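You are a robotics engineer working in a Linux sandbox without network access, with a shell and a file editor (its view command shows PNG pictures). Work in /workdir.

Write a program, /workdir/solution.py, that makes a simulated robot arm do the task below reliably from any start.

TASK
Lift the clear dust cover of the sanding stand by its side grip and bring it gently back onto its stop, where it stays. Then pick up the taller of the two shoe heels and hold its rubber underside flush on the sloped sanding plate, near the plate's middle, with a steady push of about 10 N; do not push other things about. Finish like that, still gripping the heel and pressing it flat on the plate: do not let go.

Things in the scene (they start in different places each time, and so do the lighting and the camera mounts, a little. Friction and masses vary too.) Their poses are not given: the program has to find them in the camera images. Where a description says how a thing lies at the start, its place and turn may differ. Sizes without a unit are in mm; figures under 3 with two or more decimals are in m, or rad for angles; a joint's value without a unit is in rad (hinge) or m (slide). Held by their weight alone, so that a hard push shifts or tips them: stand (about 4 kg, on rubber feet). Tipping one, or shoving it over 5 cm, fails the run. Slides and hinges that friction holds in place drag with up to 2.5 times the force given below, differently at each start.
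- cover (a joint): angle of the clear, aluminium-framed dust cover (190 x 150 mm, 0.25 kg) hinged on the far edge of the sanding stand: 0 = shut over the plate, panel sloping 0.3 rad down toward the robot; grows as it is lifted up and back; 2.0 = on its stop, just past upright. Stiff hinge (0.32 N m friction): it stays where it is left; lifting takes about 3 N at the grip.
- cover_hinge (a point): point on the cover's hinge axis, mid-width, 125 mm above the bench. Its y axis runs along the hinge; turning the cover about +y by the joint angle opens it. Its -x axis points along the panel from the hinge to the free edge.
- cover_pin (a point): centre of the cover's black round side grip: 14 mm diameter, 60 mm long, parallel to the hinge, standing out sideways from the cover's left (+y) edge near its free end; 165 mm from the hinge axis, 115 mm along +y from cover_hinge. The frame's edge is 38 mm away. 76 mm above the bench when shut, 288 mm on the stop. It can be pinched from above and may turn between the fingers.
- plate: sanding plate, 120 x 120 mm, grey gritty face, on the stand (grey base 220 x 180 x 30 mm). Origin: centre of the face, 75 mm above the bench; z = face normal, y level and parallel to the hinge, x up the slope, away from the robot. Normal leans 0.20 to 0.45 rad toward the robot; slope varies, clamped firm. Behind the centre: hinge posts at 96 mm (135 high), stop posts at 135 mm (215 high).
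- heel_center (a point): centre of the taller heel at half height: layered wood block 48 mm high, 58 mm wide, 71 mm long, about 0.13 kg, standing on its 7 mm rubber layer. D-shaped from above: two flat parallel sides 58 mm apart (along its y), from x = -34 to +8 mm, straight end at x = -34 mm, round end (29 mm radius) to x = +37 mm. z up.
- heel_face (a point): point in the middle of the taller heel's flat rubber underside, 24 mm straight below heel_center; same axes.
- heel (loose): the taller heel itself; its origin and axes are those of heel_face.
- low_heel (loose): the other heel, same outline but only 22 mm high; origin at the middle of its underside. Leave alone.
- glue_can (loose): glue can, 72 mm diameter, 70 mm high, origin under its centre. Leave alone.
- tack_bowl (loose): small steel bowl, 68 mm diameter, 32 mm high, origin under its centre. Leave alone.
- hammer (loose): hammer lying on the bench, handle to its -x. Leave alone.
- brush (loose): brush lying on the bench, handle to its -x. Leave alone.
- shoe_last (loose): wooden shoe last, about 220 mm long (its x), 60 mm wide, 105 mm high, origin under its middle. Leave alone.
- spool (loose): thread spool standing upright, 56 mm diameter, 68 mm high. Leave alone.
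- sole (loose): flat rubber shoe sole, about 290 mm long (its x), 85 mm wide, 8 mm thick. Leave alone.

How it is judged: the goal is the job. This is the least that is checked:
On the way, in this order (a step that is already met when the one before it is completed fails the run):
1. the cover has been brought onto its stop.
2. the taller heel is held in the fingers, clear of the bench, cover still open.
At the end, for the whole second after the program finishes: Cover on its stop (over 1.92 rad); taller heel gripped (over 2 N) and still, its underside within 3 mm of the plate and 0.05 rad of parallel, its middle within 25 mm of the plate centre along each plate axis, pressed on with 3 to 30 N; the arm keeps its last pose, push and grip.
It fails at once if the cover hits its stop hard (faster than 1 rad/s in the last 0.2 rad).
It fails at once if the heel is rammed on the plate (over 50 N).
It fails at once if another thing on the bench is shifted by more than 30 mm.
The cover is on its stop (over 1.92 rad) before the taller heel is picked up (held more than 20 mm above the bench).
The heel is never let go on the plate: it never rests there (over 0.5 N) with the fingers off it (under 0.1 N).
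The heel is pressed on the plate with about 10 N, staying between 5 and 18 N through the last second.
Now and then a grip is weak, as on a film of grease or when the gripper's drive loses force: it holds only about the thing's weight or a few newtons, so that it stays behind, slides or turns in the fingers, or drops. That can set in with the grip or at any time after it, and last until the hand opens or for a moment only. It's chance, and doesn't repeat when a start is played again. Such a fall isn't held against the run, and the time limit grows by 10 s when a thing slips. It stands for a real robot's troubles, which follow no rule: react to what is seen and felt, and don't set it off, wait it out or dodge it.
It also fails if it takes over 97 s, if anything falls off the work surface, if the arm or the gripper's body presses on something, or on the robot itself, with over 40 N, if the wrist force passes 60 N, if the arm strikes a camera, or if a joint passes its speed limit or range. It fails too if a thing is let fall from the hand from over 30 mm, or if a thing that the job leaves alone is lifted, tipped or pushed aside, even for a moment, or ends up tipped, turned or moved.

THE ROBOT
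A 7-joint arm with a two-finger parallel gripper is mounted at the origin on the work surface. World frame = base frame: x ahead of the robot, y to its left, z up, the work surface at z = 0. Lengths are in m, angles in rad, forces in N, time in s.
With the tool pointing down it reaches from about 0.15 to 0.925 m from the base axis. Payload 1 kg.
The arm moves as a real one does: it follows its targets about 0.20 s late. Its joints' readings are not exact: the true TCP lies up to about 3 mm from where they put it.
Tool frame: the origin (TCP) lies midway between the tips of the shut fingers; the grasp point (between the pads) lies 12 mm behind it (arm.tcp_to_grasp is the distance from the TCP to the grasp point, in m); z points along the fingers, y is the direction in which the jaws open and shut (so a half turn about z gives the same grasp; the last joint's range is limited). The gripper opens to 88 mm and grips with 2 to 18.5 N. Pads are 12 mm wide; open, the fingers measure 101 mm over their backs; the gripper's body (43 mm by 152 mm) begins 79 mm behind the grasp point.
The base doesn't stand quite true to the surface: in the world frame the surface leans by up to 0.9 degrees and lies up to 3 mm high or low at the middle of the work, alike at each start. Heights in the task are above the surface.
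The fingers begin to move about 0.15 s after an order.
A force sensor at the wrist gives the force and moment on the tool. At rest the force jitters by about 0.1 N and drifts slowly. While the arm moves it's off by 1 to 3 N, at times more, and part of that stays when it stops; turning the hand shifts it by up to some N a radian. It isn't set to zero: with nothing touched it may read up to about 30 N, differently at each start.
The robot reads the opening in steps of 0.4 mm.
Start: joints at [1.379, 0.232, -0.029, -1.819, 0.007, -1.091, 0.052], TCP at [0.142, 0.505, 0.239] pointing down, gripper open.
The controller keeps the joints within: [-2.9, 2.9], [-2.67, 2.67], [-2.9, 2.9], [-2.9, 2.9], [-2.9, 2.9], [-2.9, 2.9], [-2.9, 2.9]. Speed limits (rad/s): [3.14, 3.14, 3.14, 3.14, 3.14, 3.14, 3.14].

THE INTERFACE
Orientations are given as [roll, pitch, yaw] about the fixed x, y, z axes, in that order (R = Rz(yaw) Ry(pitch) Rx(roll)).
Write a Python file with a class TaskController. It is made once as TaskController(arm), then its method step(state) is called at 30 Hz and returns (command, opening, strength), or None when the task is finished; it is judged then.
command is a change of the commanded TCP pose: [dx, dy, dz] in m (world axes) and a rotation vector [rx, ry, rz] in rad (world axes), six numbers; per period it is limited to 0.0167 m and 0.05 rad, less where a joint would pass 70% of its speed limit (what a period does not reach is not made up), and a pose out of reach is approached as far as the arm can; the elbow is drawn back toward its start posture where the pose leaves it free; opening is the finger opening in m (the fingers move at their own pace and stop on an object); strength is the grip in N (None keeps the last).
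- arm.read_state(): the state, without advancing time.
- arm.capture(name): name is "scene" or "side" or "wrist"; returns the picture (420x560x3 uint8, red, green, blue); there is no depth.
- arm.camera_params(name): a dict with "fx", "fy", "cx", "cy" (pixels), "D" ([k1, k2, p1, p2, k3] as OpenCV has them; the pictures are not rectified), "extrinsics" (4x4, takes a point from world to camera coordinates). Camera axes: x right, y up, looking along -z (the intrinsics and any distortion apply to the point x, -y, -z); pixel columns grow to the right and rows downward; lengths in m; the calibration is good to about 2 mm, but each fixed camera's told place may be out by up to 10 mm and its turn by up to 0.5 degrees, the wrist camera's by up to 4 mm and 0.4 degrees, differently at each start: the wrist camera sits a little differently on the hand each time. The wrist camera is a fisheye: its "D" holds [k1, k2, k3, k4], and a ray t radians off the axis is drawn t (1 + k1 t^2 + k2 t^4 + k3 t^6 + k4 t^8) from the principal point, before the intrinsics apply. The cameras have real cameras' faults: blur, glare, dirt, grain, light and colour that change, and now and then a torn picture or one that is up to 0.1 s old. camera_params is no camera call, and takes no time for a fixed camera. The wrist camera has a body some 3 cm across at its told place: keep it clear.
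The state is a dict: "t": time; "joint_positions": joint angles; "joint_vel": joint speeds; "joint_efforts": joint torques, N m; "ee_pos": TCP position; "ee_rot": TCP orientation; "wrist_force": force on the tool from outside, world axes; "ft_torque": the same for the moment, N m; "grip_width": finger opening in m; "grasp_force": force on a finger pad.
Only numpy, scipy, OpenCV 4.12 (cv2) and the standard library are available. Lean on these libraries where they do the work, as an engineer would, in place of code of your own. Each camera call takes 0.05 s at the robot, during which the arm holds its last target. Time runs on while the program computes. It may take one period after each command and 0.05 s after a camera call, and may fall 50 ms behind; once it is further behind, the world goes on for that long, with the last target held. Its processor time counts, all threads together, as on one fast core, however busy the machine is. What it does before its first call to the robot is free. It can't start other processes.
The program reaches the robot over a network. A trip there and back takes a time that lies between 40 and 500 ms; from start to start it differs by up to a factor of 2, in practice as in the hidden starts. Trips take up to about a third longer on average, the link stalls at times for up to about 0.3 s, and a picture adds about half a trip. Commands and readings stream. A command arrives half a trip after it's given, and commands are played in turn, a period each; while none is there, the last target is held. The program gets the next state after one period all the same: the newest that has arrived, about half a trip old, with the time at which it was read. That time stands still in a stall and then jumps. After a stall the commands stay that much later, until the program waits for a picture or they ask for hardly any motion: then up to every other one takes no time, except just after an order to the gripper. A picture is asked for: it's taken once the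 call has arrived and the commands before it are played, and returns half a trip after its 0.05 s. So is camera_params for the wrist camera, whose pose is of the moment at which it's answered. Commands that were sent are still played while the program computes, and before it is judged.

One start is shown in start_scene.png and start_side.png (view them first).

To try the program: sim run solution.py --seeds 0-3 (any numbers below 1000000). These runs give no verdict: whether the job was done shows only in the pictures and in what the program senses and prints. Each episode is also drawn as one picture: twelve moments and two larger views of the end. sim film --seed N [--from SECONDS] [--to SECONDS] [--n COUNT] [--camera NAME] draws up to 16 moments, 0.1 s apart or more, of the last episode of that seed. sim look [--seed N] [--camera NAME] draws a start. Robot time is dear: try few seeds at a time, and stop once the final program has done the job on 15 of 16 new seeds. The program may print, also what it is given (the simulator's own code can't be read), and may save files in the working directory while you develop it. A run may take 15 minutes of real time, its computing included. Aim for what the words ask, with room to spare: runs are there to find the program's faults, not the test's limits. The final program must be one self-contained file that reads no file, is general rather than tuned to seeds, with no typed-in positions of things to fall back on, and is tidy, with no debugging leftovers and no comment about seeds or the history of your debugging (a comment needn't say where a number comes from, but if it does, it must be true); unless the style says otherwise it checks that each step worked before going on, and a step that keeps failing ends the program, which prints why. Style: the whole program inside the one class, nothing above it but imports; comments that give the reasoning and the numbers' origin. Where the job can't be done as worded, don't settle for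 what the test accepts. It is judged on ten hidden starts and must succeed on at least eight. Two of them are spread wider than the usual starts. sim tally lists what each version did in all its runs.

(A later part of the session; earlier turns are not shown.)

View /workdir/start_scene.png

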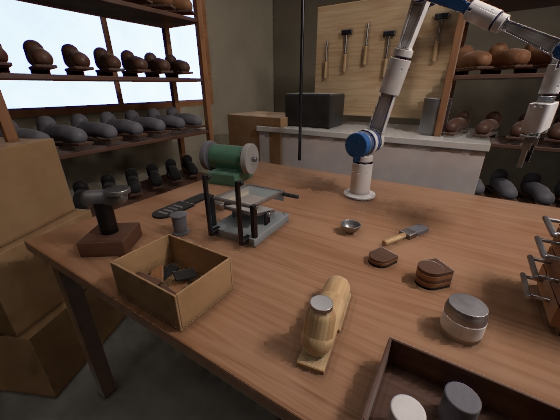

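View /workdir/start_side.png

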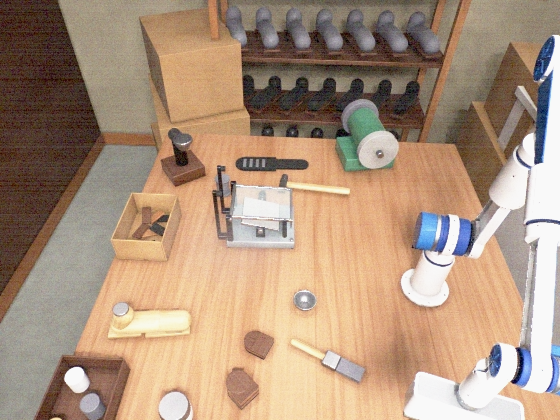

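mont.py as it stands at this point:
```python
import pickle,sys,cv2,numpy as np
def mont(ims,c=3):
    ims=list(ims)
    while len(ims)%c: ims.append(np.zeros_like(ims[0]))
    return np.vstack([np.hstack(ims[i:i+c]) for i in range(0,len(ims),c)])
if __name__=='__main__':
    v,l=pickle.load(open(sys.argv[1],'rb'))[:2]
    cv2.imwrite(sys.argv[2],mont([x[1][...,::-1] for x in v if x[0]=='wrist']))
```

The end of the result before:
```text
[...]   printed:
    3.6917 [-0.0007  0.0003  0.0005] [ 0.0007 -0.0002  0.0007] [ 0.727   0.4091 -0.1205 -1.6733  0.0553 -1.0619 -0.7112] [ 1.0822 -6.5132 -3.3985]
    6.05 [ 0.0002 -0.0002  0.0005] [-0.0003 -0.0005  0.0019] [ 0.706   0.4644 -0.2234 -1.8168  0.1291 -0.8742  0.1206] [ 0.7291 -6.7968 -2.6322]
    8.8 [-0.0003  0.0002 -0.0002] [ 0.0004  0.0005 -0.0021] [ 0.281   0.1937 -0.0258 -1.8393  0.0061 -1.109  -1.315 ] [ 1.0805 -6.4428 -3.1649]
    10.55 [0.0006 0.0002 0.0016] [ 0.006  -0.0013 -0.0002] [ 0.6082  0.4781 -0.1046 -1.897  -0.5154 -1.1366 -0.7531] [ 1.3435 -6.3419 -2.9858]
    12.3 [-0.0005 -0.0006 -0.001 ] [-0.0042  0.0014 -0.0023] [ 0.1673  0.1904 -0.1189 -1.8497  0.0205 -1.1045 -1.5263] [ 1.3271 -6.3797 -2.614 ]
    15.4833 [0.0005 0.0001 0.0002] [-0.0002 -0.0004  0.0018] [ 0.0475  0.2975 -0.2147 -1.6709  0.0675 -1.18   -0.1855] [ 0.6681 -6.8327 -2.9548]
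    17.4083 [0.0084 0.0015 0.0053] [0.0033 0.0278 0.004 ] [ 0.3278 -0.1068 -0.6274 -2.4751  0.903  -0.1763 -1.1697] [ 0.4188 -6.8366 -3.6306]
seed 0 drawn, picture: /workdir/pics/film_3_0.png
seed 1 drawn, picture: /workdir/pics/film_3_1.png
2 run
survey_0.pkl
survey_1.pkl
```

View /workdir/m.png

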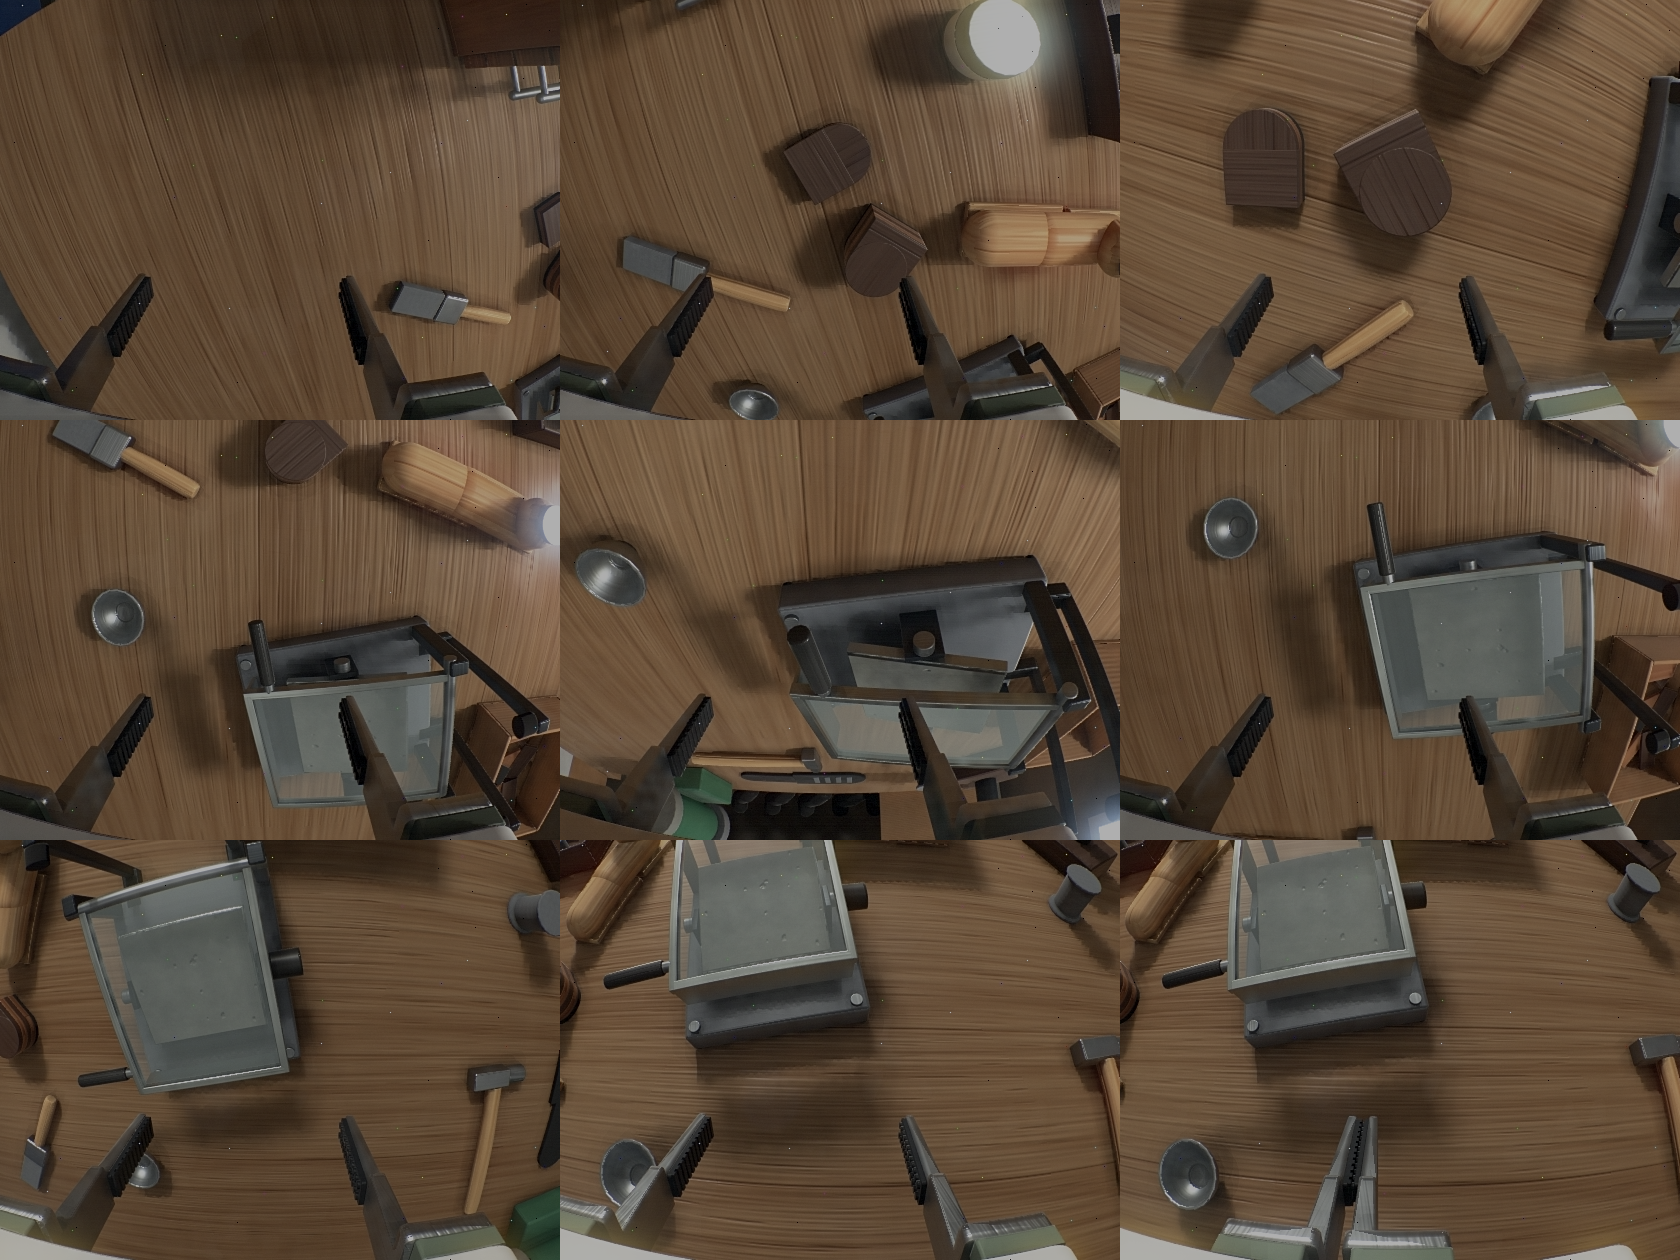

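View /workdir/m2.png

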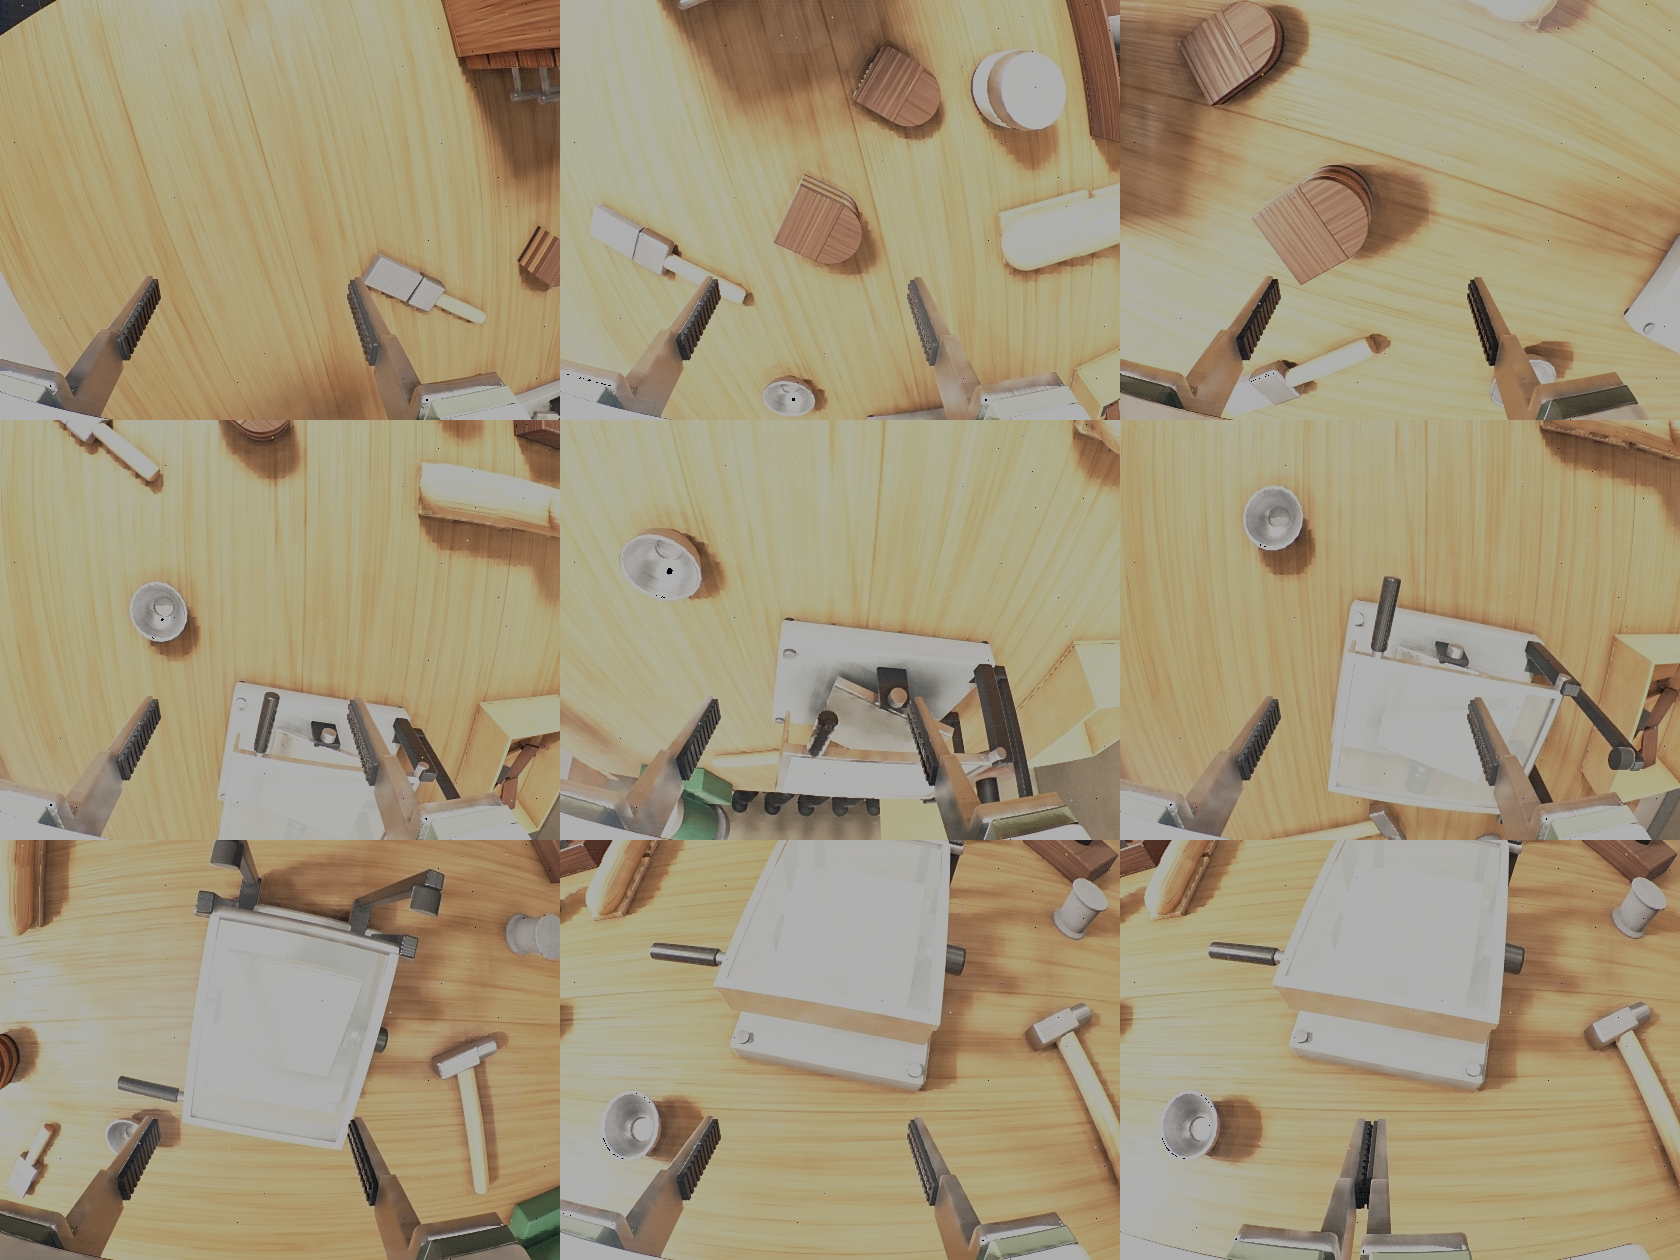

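```bash
cd /workdir; cat > vl.py <<'E'
import numpy as np,cv2,pickle
from scipy.optimize import least_squares
from scipy.spatial.transform import Rotation as Rot
from mont import mont
np.set_printoptions(precision=4,suppress=True,linewidth=160)
def proj(c,P):
    E=c['extrinsics'];q=(P@E[:3,:3].T+E[:3,3])*[1,-1,-1];D=c['D']
    if len(D)==4:
        r=np.hypot(q[...,0],q[...,1])+1e-12;t=np.arctan2(r,q[...,2]);s=t*(1+D[0]*t*t)/r
    else:
        r2=(q[...,0]**2+q[...,1]**2)/q[...,2]**2;s=(1+D[0]*r2+D[1]*r2*r2)/q[...,2]
    return np.stack([c['cx']+c['fx']*s*q[...,0],c['cy']+c['fy']*s*q[...,1]],-1)
def tri(obs):
    r=least_squares(lambda p:np.concatenate([proj(c,p)-u for c,u in obs]),[.5,0,.05]);return r.x,np.abs(r.fun).max()
E
python3 -c "
from vl import *
v,l=pickle.load(open('data/survey_0.pkl','rb'))
W=[x for x in v if x[0]=='wrist']
def z(i):
    im=W[i][1][...,::-1]; im=(255*(im/200.)**.6).clip(0,255).astype('uint8'); return cv2.resize(im,None,fx=3,fy=3,interpolation=cv2.INTER_CUBIC)
for i in (3,4,5,6): cv2.imwrite(f'z{i}.png',z(i))
"
```

View /workdir/z3.png

View /workdir/z4.png

View /workdir/z5.png

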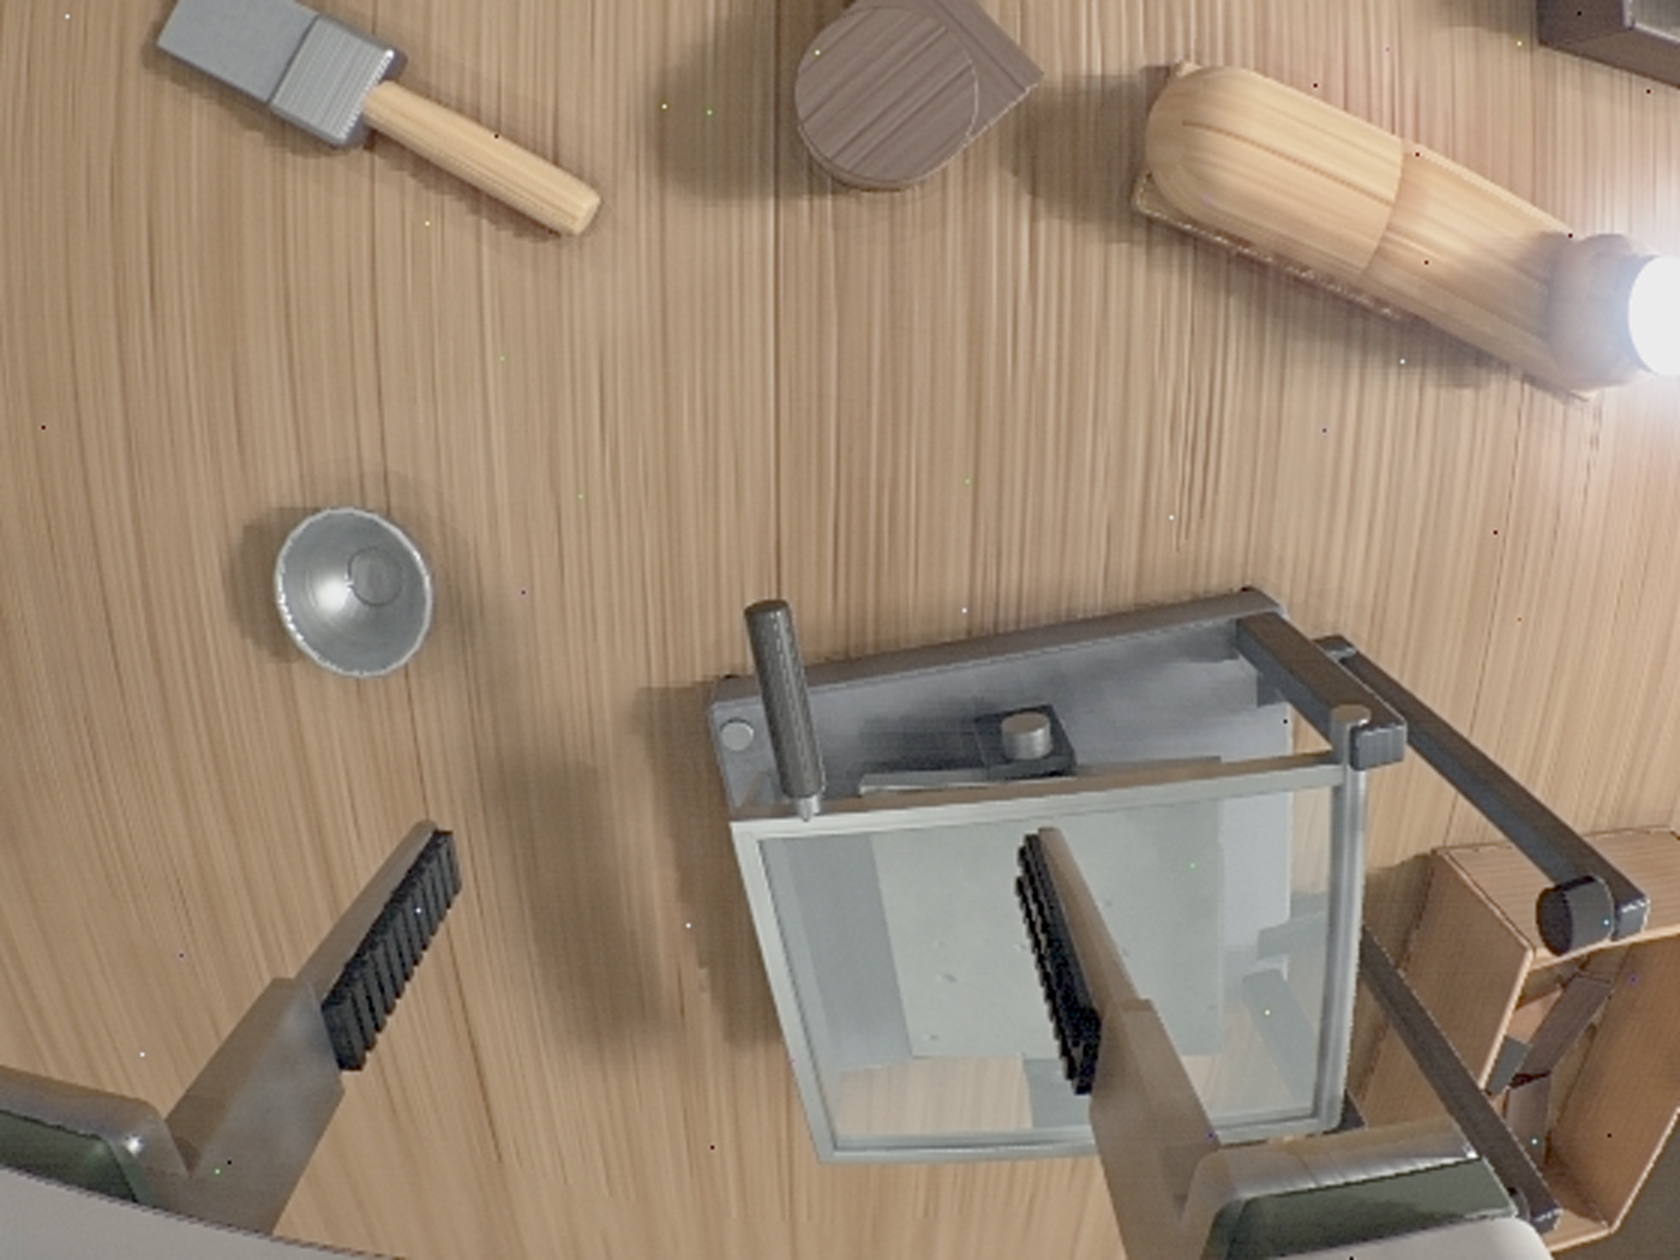

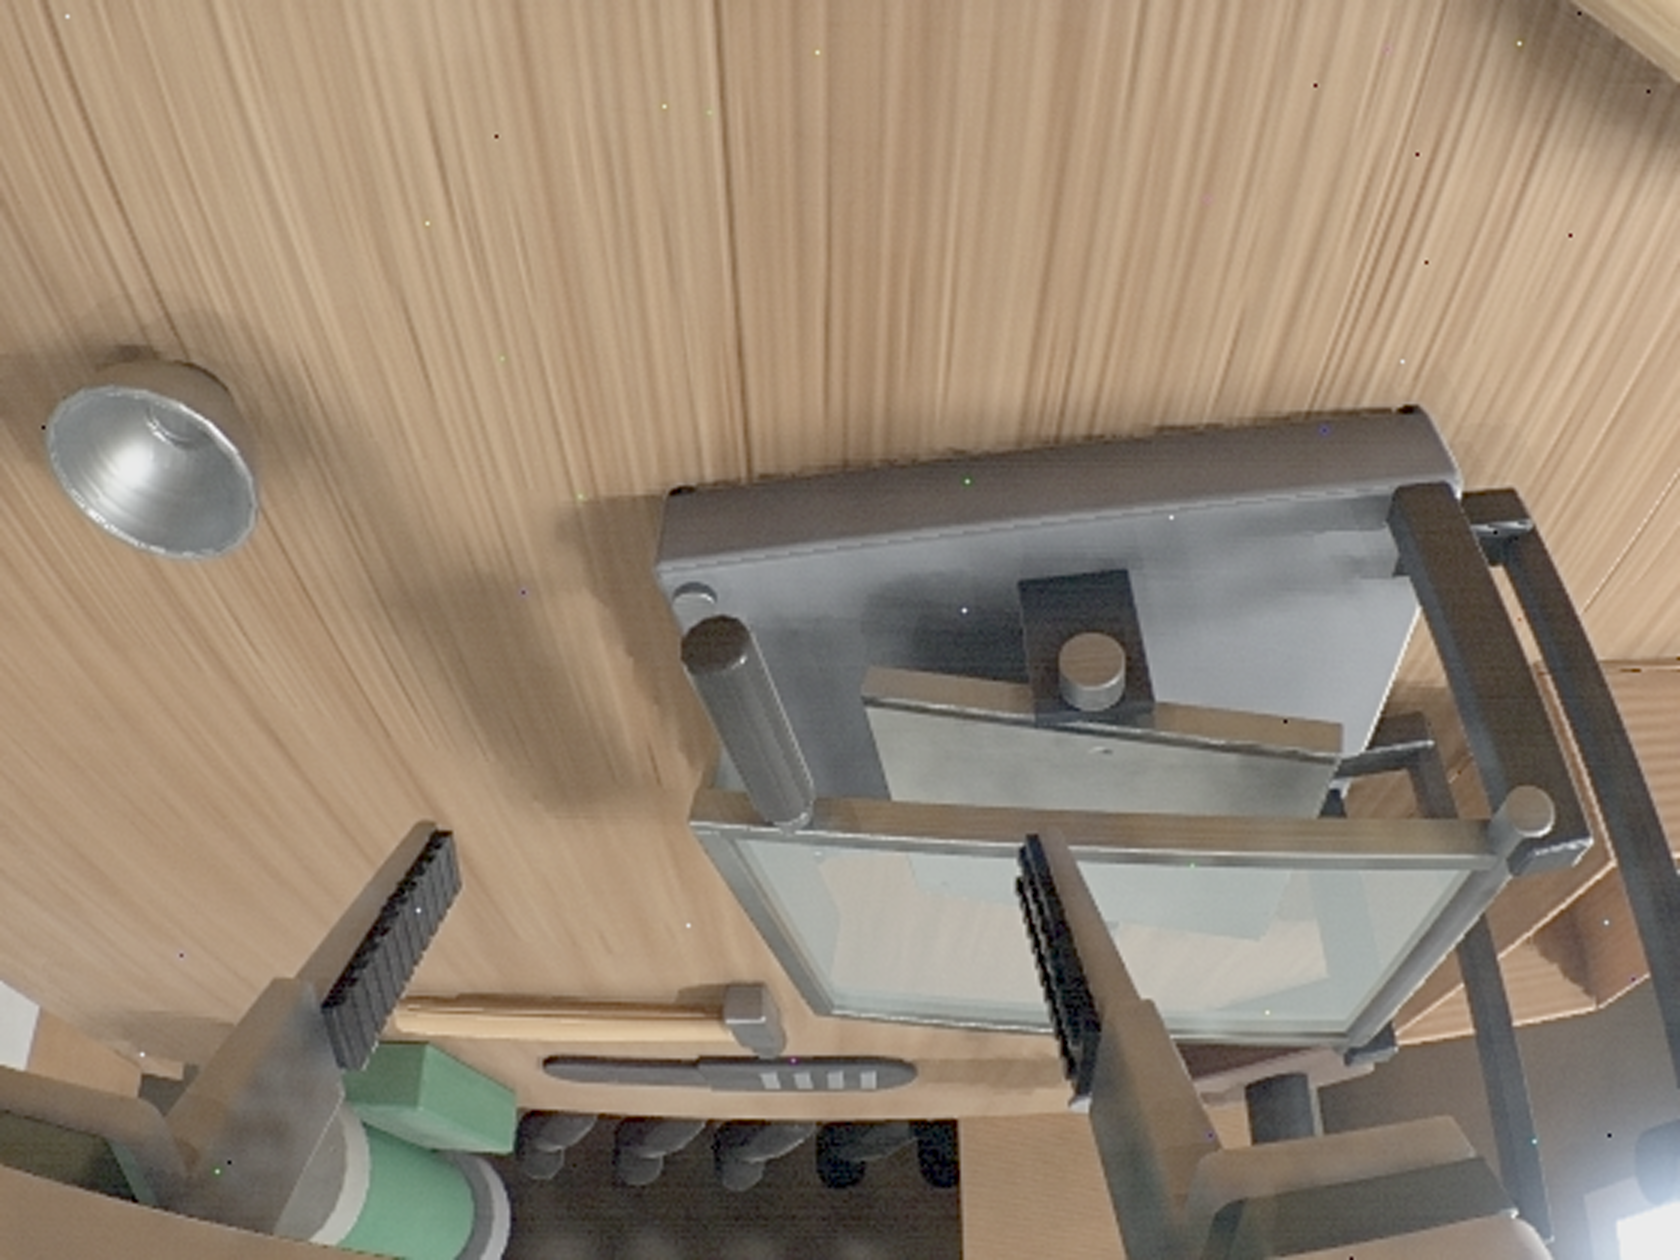

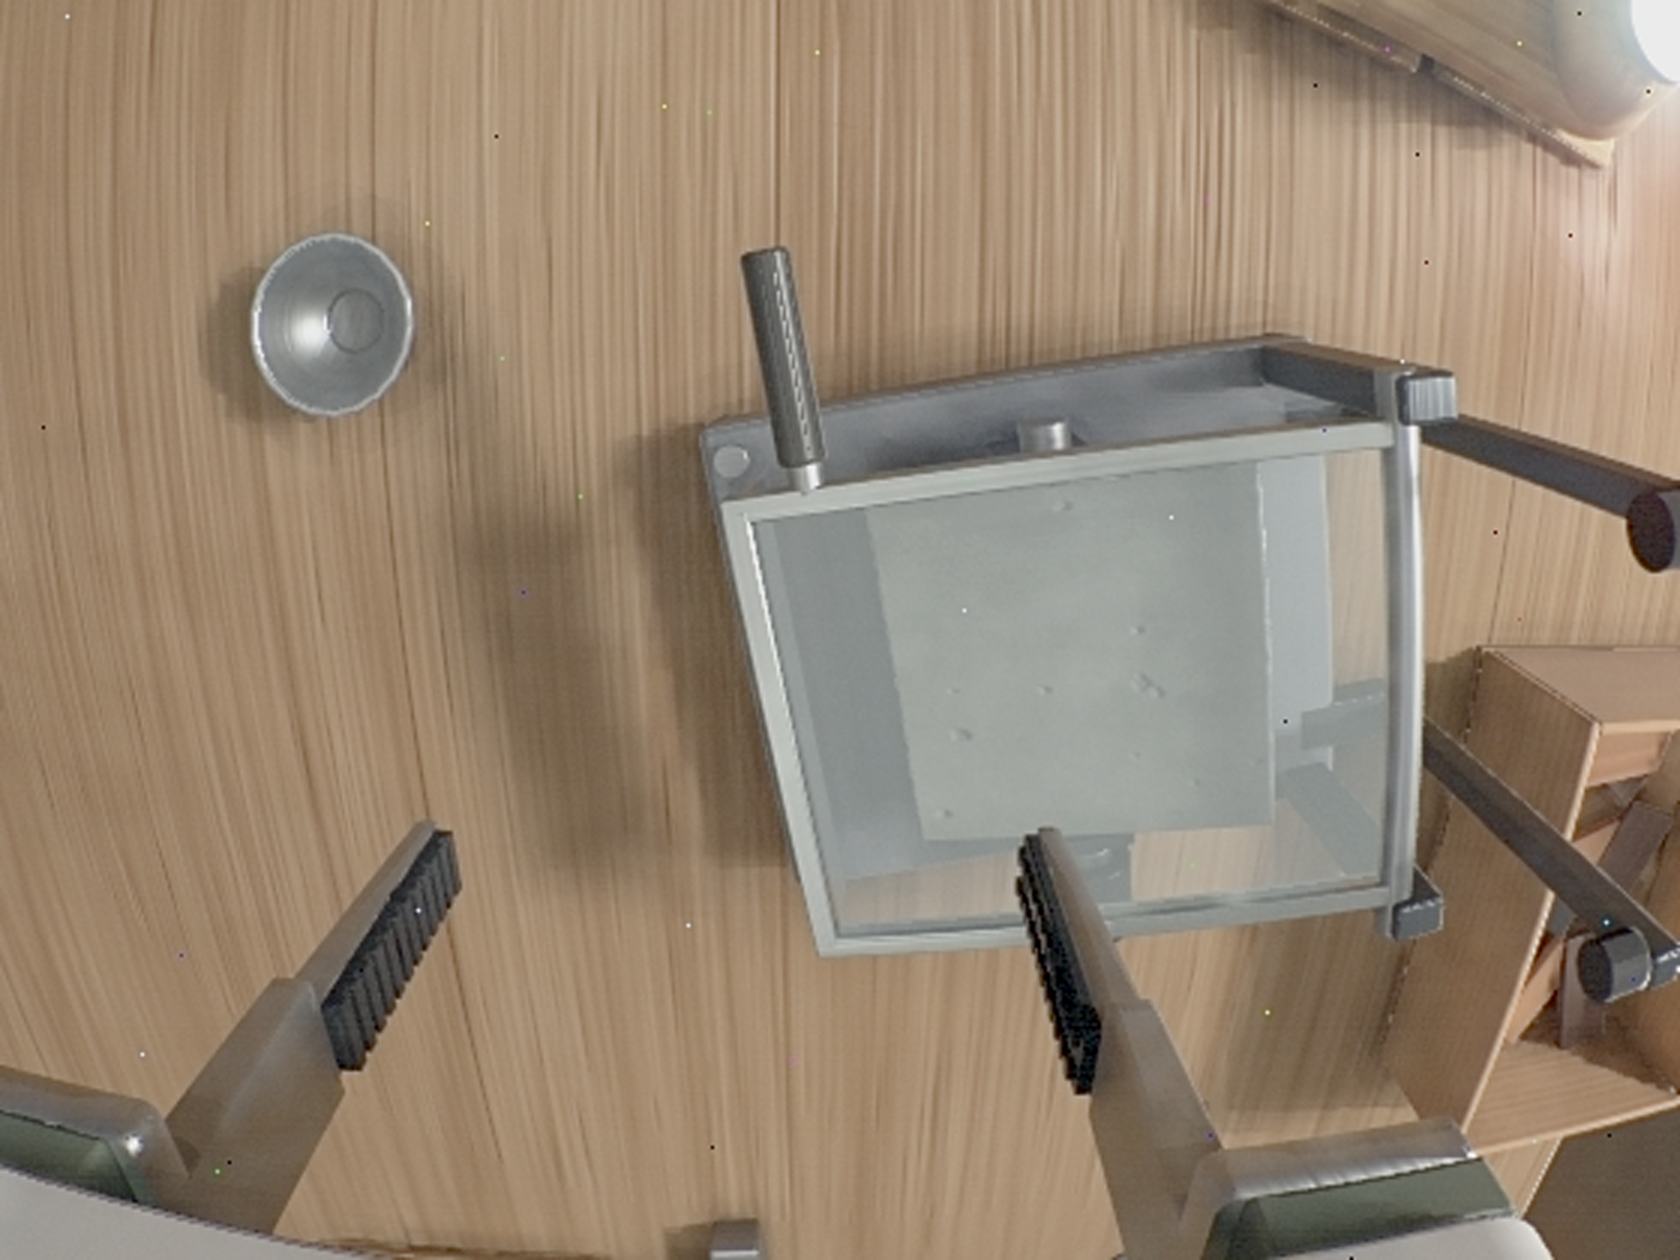

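```bash
cd /workdir; python3 -c "
from vl import *
v,l=pickle.load(open('data/survey_0.pkl','rb'))
W=[x for x in v if x[0]=='wrist']
def z(i):
    im=W[i][1][...,::-1]; im=(255*(im/200.)**.6).clip(0,255).astype('uint8'); return cv2.resize(im,None,fx=3,fy=3,interpolation=cv2.INTER_CUBIC)
cv2.imwrite('z8.png',z(8))
for w in W:
    T=np.eye(4);T[:3,:3]=Rot.from_euler('xyz',w[3]['ee_rot']).as_matrix();T[:3,3]=w[3]['ee_pos']
    M=np.linalg.inv(T)@np.linalg.inv(w[2]['extrinsics']);print(M[:3,3],Rot.from_matrix(M[:3,:3]).as_euler('xyz'),w[3]['grip_width'])
v,l=pickle.load(open('data/survey_1.pkl','rb'))
w=v[-1]
T=np.eye(4);T[:3,:3]=Rot.from_euler('xyz',w[3]['ee_rot']).as_matrix();T[:3,3]=w[3]['ee_pos']
M=np.linalg.inv(T)@np.linalg.inv(w[2]['extrinsics']);print(M[:3,3],Rot.from_matrix(M[:3,:3]).as_euler('xyz'),proj(w[2],T[:3,3])*3+1)
print([round(x[3]['t'],3) for x in v])
"
```

View /workdir/z6.png

View /workdir/z8.png

```text
[ 0.0842  0.0142 -0.1473] [2.8229 0.0002 1.5714] 0.08817900000000001
[ 0.0842  0.0142 -0.1473] [2.8229 0.0002 1.5714] 0.087822
[ 0.0842  0.0142 -0.1473] [2.823  0.0002 1.5714] 0.087822
[ 0.0842  0.0142 -0.1473] [2.8229 0.0002 1.5714] 0.087822
[ 0.0842  0.0142 -0.1473] [2.8229 0.0002 1.5714] 0.087822
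[ 0.0842  0.0142 -0.1473] [2.8229 0.0002 1.5714] 0.087822
[ 0.0842  0.0142 -0.1473] [2.8229 0.0002 1.5714] 0.087822
[ 0.0842  0.0142 -0.1473] [2.8229 0.0002 1.5714] 0.087822
[ 0.0842  0.0142 -0.1473] [2.8229 0.0002 1.5714] 0.000357
[ 0.0842  0.0142 -0.1473] [2.8229 0.0002 1.5714] [747.3957 849.6472]
[0.167, 0.4, 0.625, 0.858, 1.2, 4.058, 6.417, 9.167, 10.925, 12.683, 15.875, 17.8, 19.658]
```

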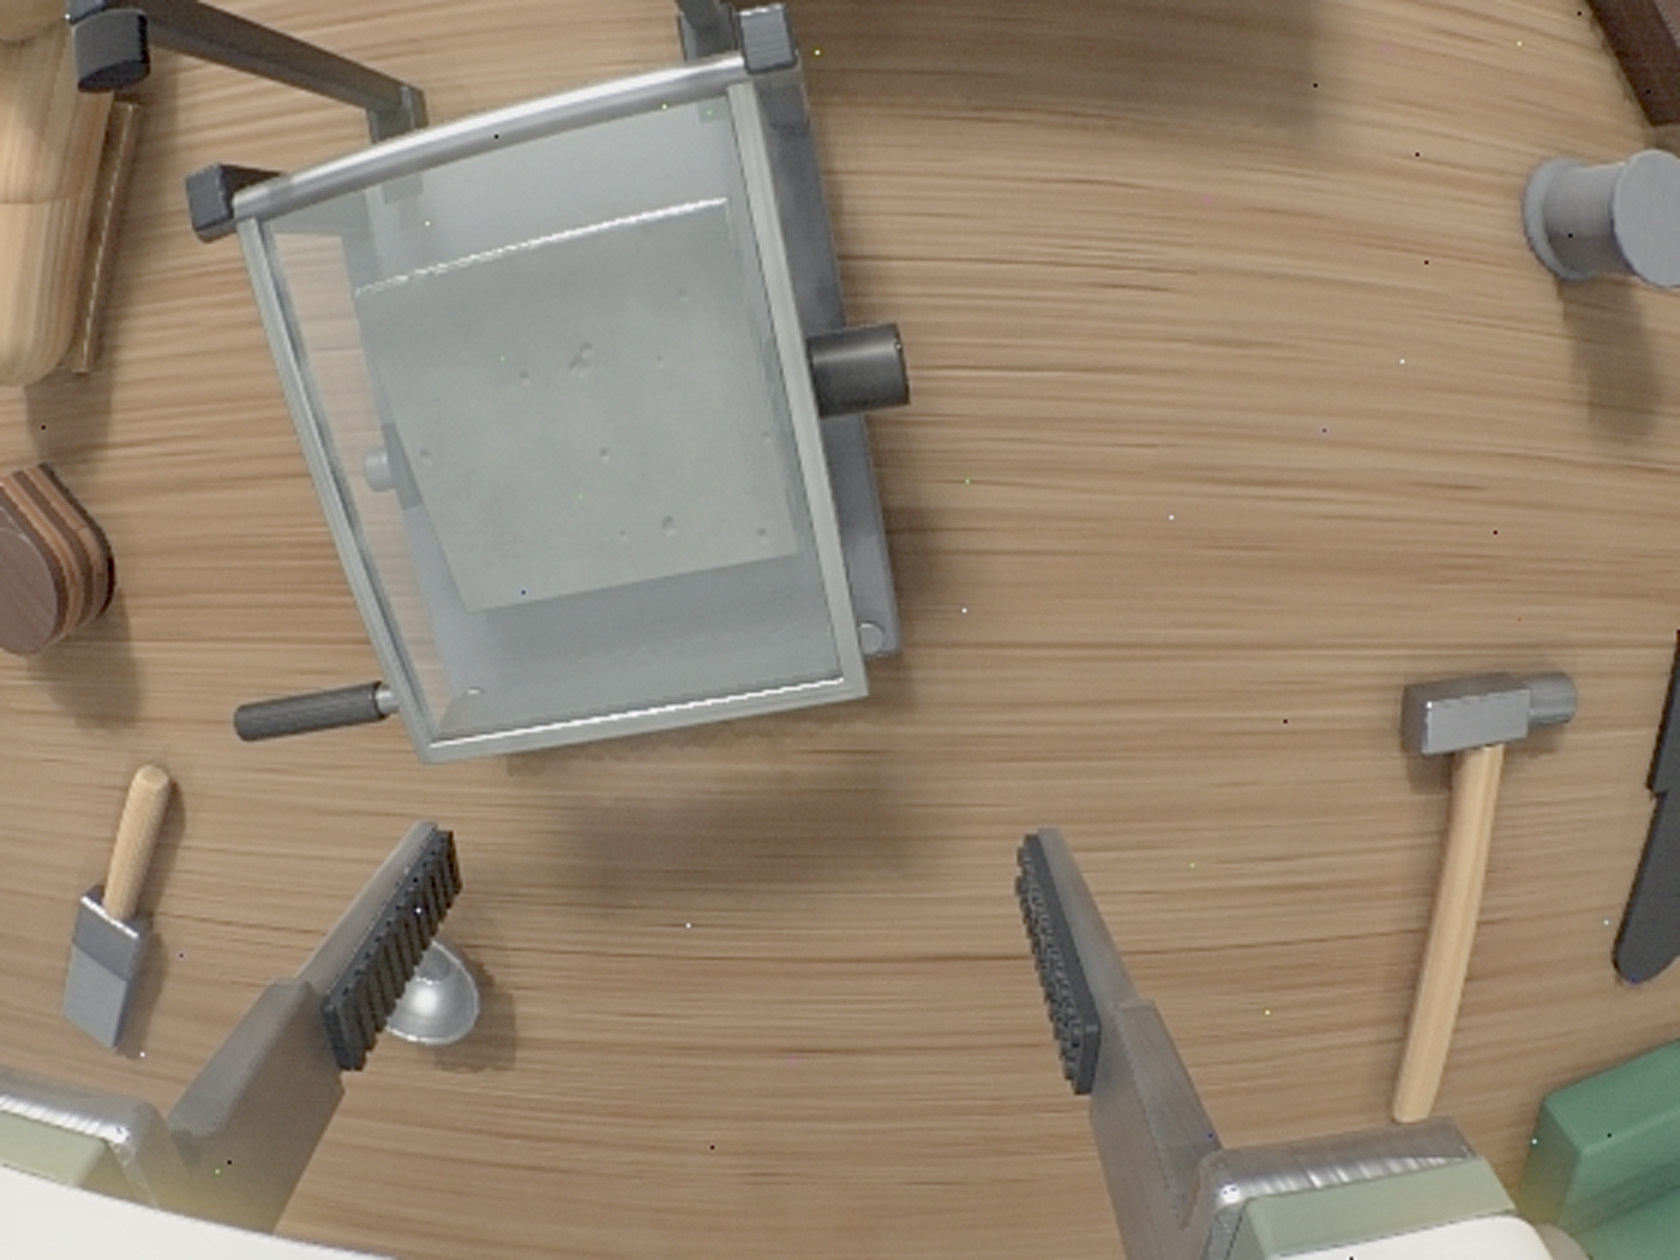

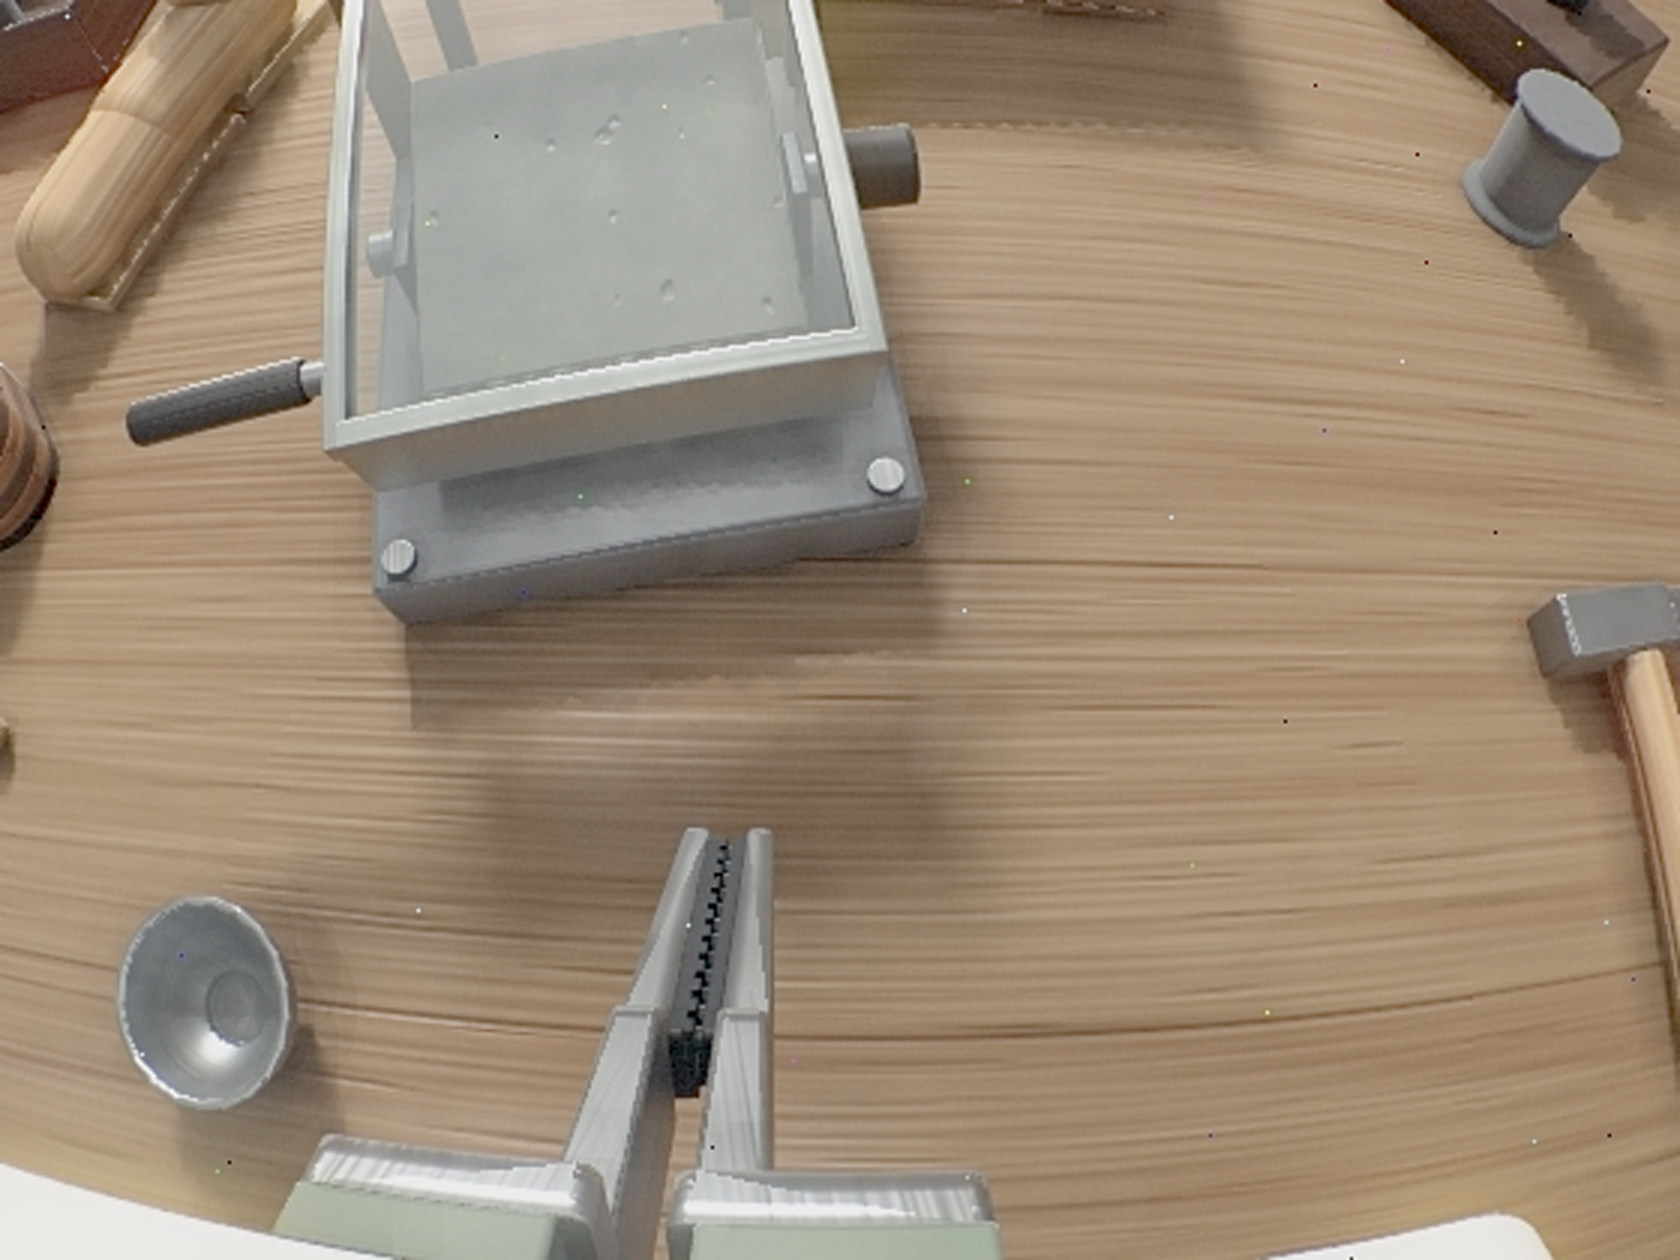

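```bash
cd /workdir; cat > ba.py <<'E'
from vl import *
v,l=pickle.load(open('data/survey_0.pkl','rb'))
W=[x for x in v if x[0]=='wrist']
O=dict(A={3:(731,823),4:(692,826),5:(722,503),6:(425,764),8:(325,450)},B={3:(822,1162),4:(818,1014),5:(820,955),6:(868,694),8:(887,350)},
boltL={3:(736,735),4:(695,600),5:(731,463),8:(398,556)},boltR={6:(871,637),8:(886,474)},pin={3:(767,610),4:(716,644),5:(764,255),6:(240,724),8:(134,425)},
pFL={4:(865,706),6:(472,611)},pBL={4:(1338,762),6:(355,293),8:(413,80)},pBR={5:(1274,822),6:(725,203),3:(1222,1052),8:(752,20)},pFR={5:(925,840),6:(797,553),3:(912,1056)},
hL={3:(1378,745),5:(1428,396),6:(207,203),4:(1548,857)},hR={5:(1418,917),6:(768,38),4:(1372,1053)},bump={3:(1557,918),5:(1652,533),6:(110,75)},
bFL={3:(710,708),4:(657,570),5:(700,438),8:(374,590)},bBL={3:(1285,608),4:(1460,475),5:(1305,340)},b0={4:(668,492),8:(405,624),3:(718,680)},
inA={3:(760,838),5:(748,520),6:(437,742),8:(347,417)},inB={3:(838,1137),5:(838,928),6:(842,678),8:(853,327)},
knob={6:(903,363),8:(915,163)},hfoot={3:(1238,620),4:(1397,488),5:(1262,347)},stopTop={3:(1630,915),6:(95,5)},axle={3:(1349,713),4:(1529,810)})
K=list(O)
def cam(i,m):
    c=dict(W[i][2]);M=np.eye(4);M[:3,:3]=Rot.from_rotvec(m[3:]).as_matrix();M[:3,3]=m[:3];c['extrinsics']=M@c['extrinsics'];return c
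def f(x):
    r=[x[:3]/.003,x[3:6]/.005];C={i:cam(i,x[:6]) for i in range(9)}
    for k,p in zip(K,x[6:].reshape(-1,3)):
        for i,u in O[k].items(): r.append(proj(C[i],p)-(np.array(u)-1)/3)
    return np.concatenate(r)
r=least_squares(f,np.r_[np.zeros(6),np.tile([.6,0,.05],len(K))],loss='soft_l1')
print(r.x[:6],np.sqrt(np.mean(r.fun**2)))
P=dict(zip(K,r.x[6:].reshape(-1,3)))
c=np.mean([P[k] for k in ['pFL','pFR','pBL','pBR']],0);d=P['A']-P['B']+P['hL']-P['hR']+P['boltL']-P['boltR'];yaw=np.arctan2(-d[0],d[1]);print(c,yaw,d/np.linalg.norm(d))
for k in K: print(k,np.round(1000*(Rot.from_euler('z',-yaw).apply(P[k]-c)+[0,0,.075]),1))
E
python3 ba.py
```

```text
[-0.0036 -0.0005 -0.0005 -0.0031 -0.0048 -0.003 ] 0.8454918752305545
[ 0.592  -0.0334  0.0738] 0.17918648508017768 [-0.1782  0.984   0.0055]
A [-97.8  75.8  97.7]
B [-98.3 -77.5  96.3]
boltL [-101.2   78.    32.1]
boltR [-101.4  -78.7   33. ]
pin [-72.8 142.9  97.8]
pFL [-59.   60.2  58.1]
pBL [58.5 60.  90.1]
pBR [ 58.5 -61.1  90.2]
pFR [-58.  -59.1  61.6]
hL [ 95.1  82.  133.6]
hR [ 95.8 -83.2 131.5]
bump [116.4  59.8 206.6]
bFL [-109.6   88.3   28.4]
bBL [107.9  87.5  24.3]
b0 [-109.7   88.8   -0.5]
inA [-90.   69.2  98.3]
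inB [-90.  -68.9  96. ]
knob [  -1.4 -106.    65.6]
hfoot [88.5 87.  26.6]
stopTop [134.3  59.4 211.8]
axle [ 90.1  88.5 123.6]
```

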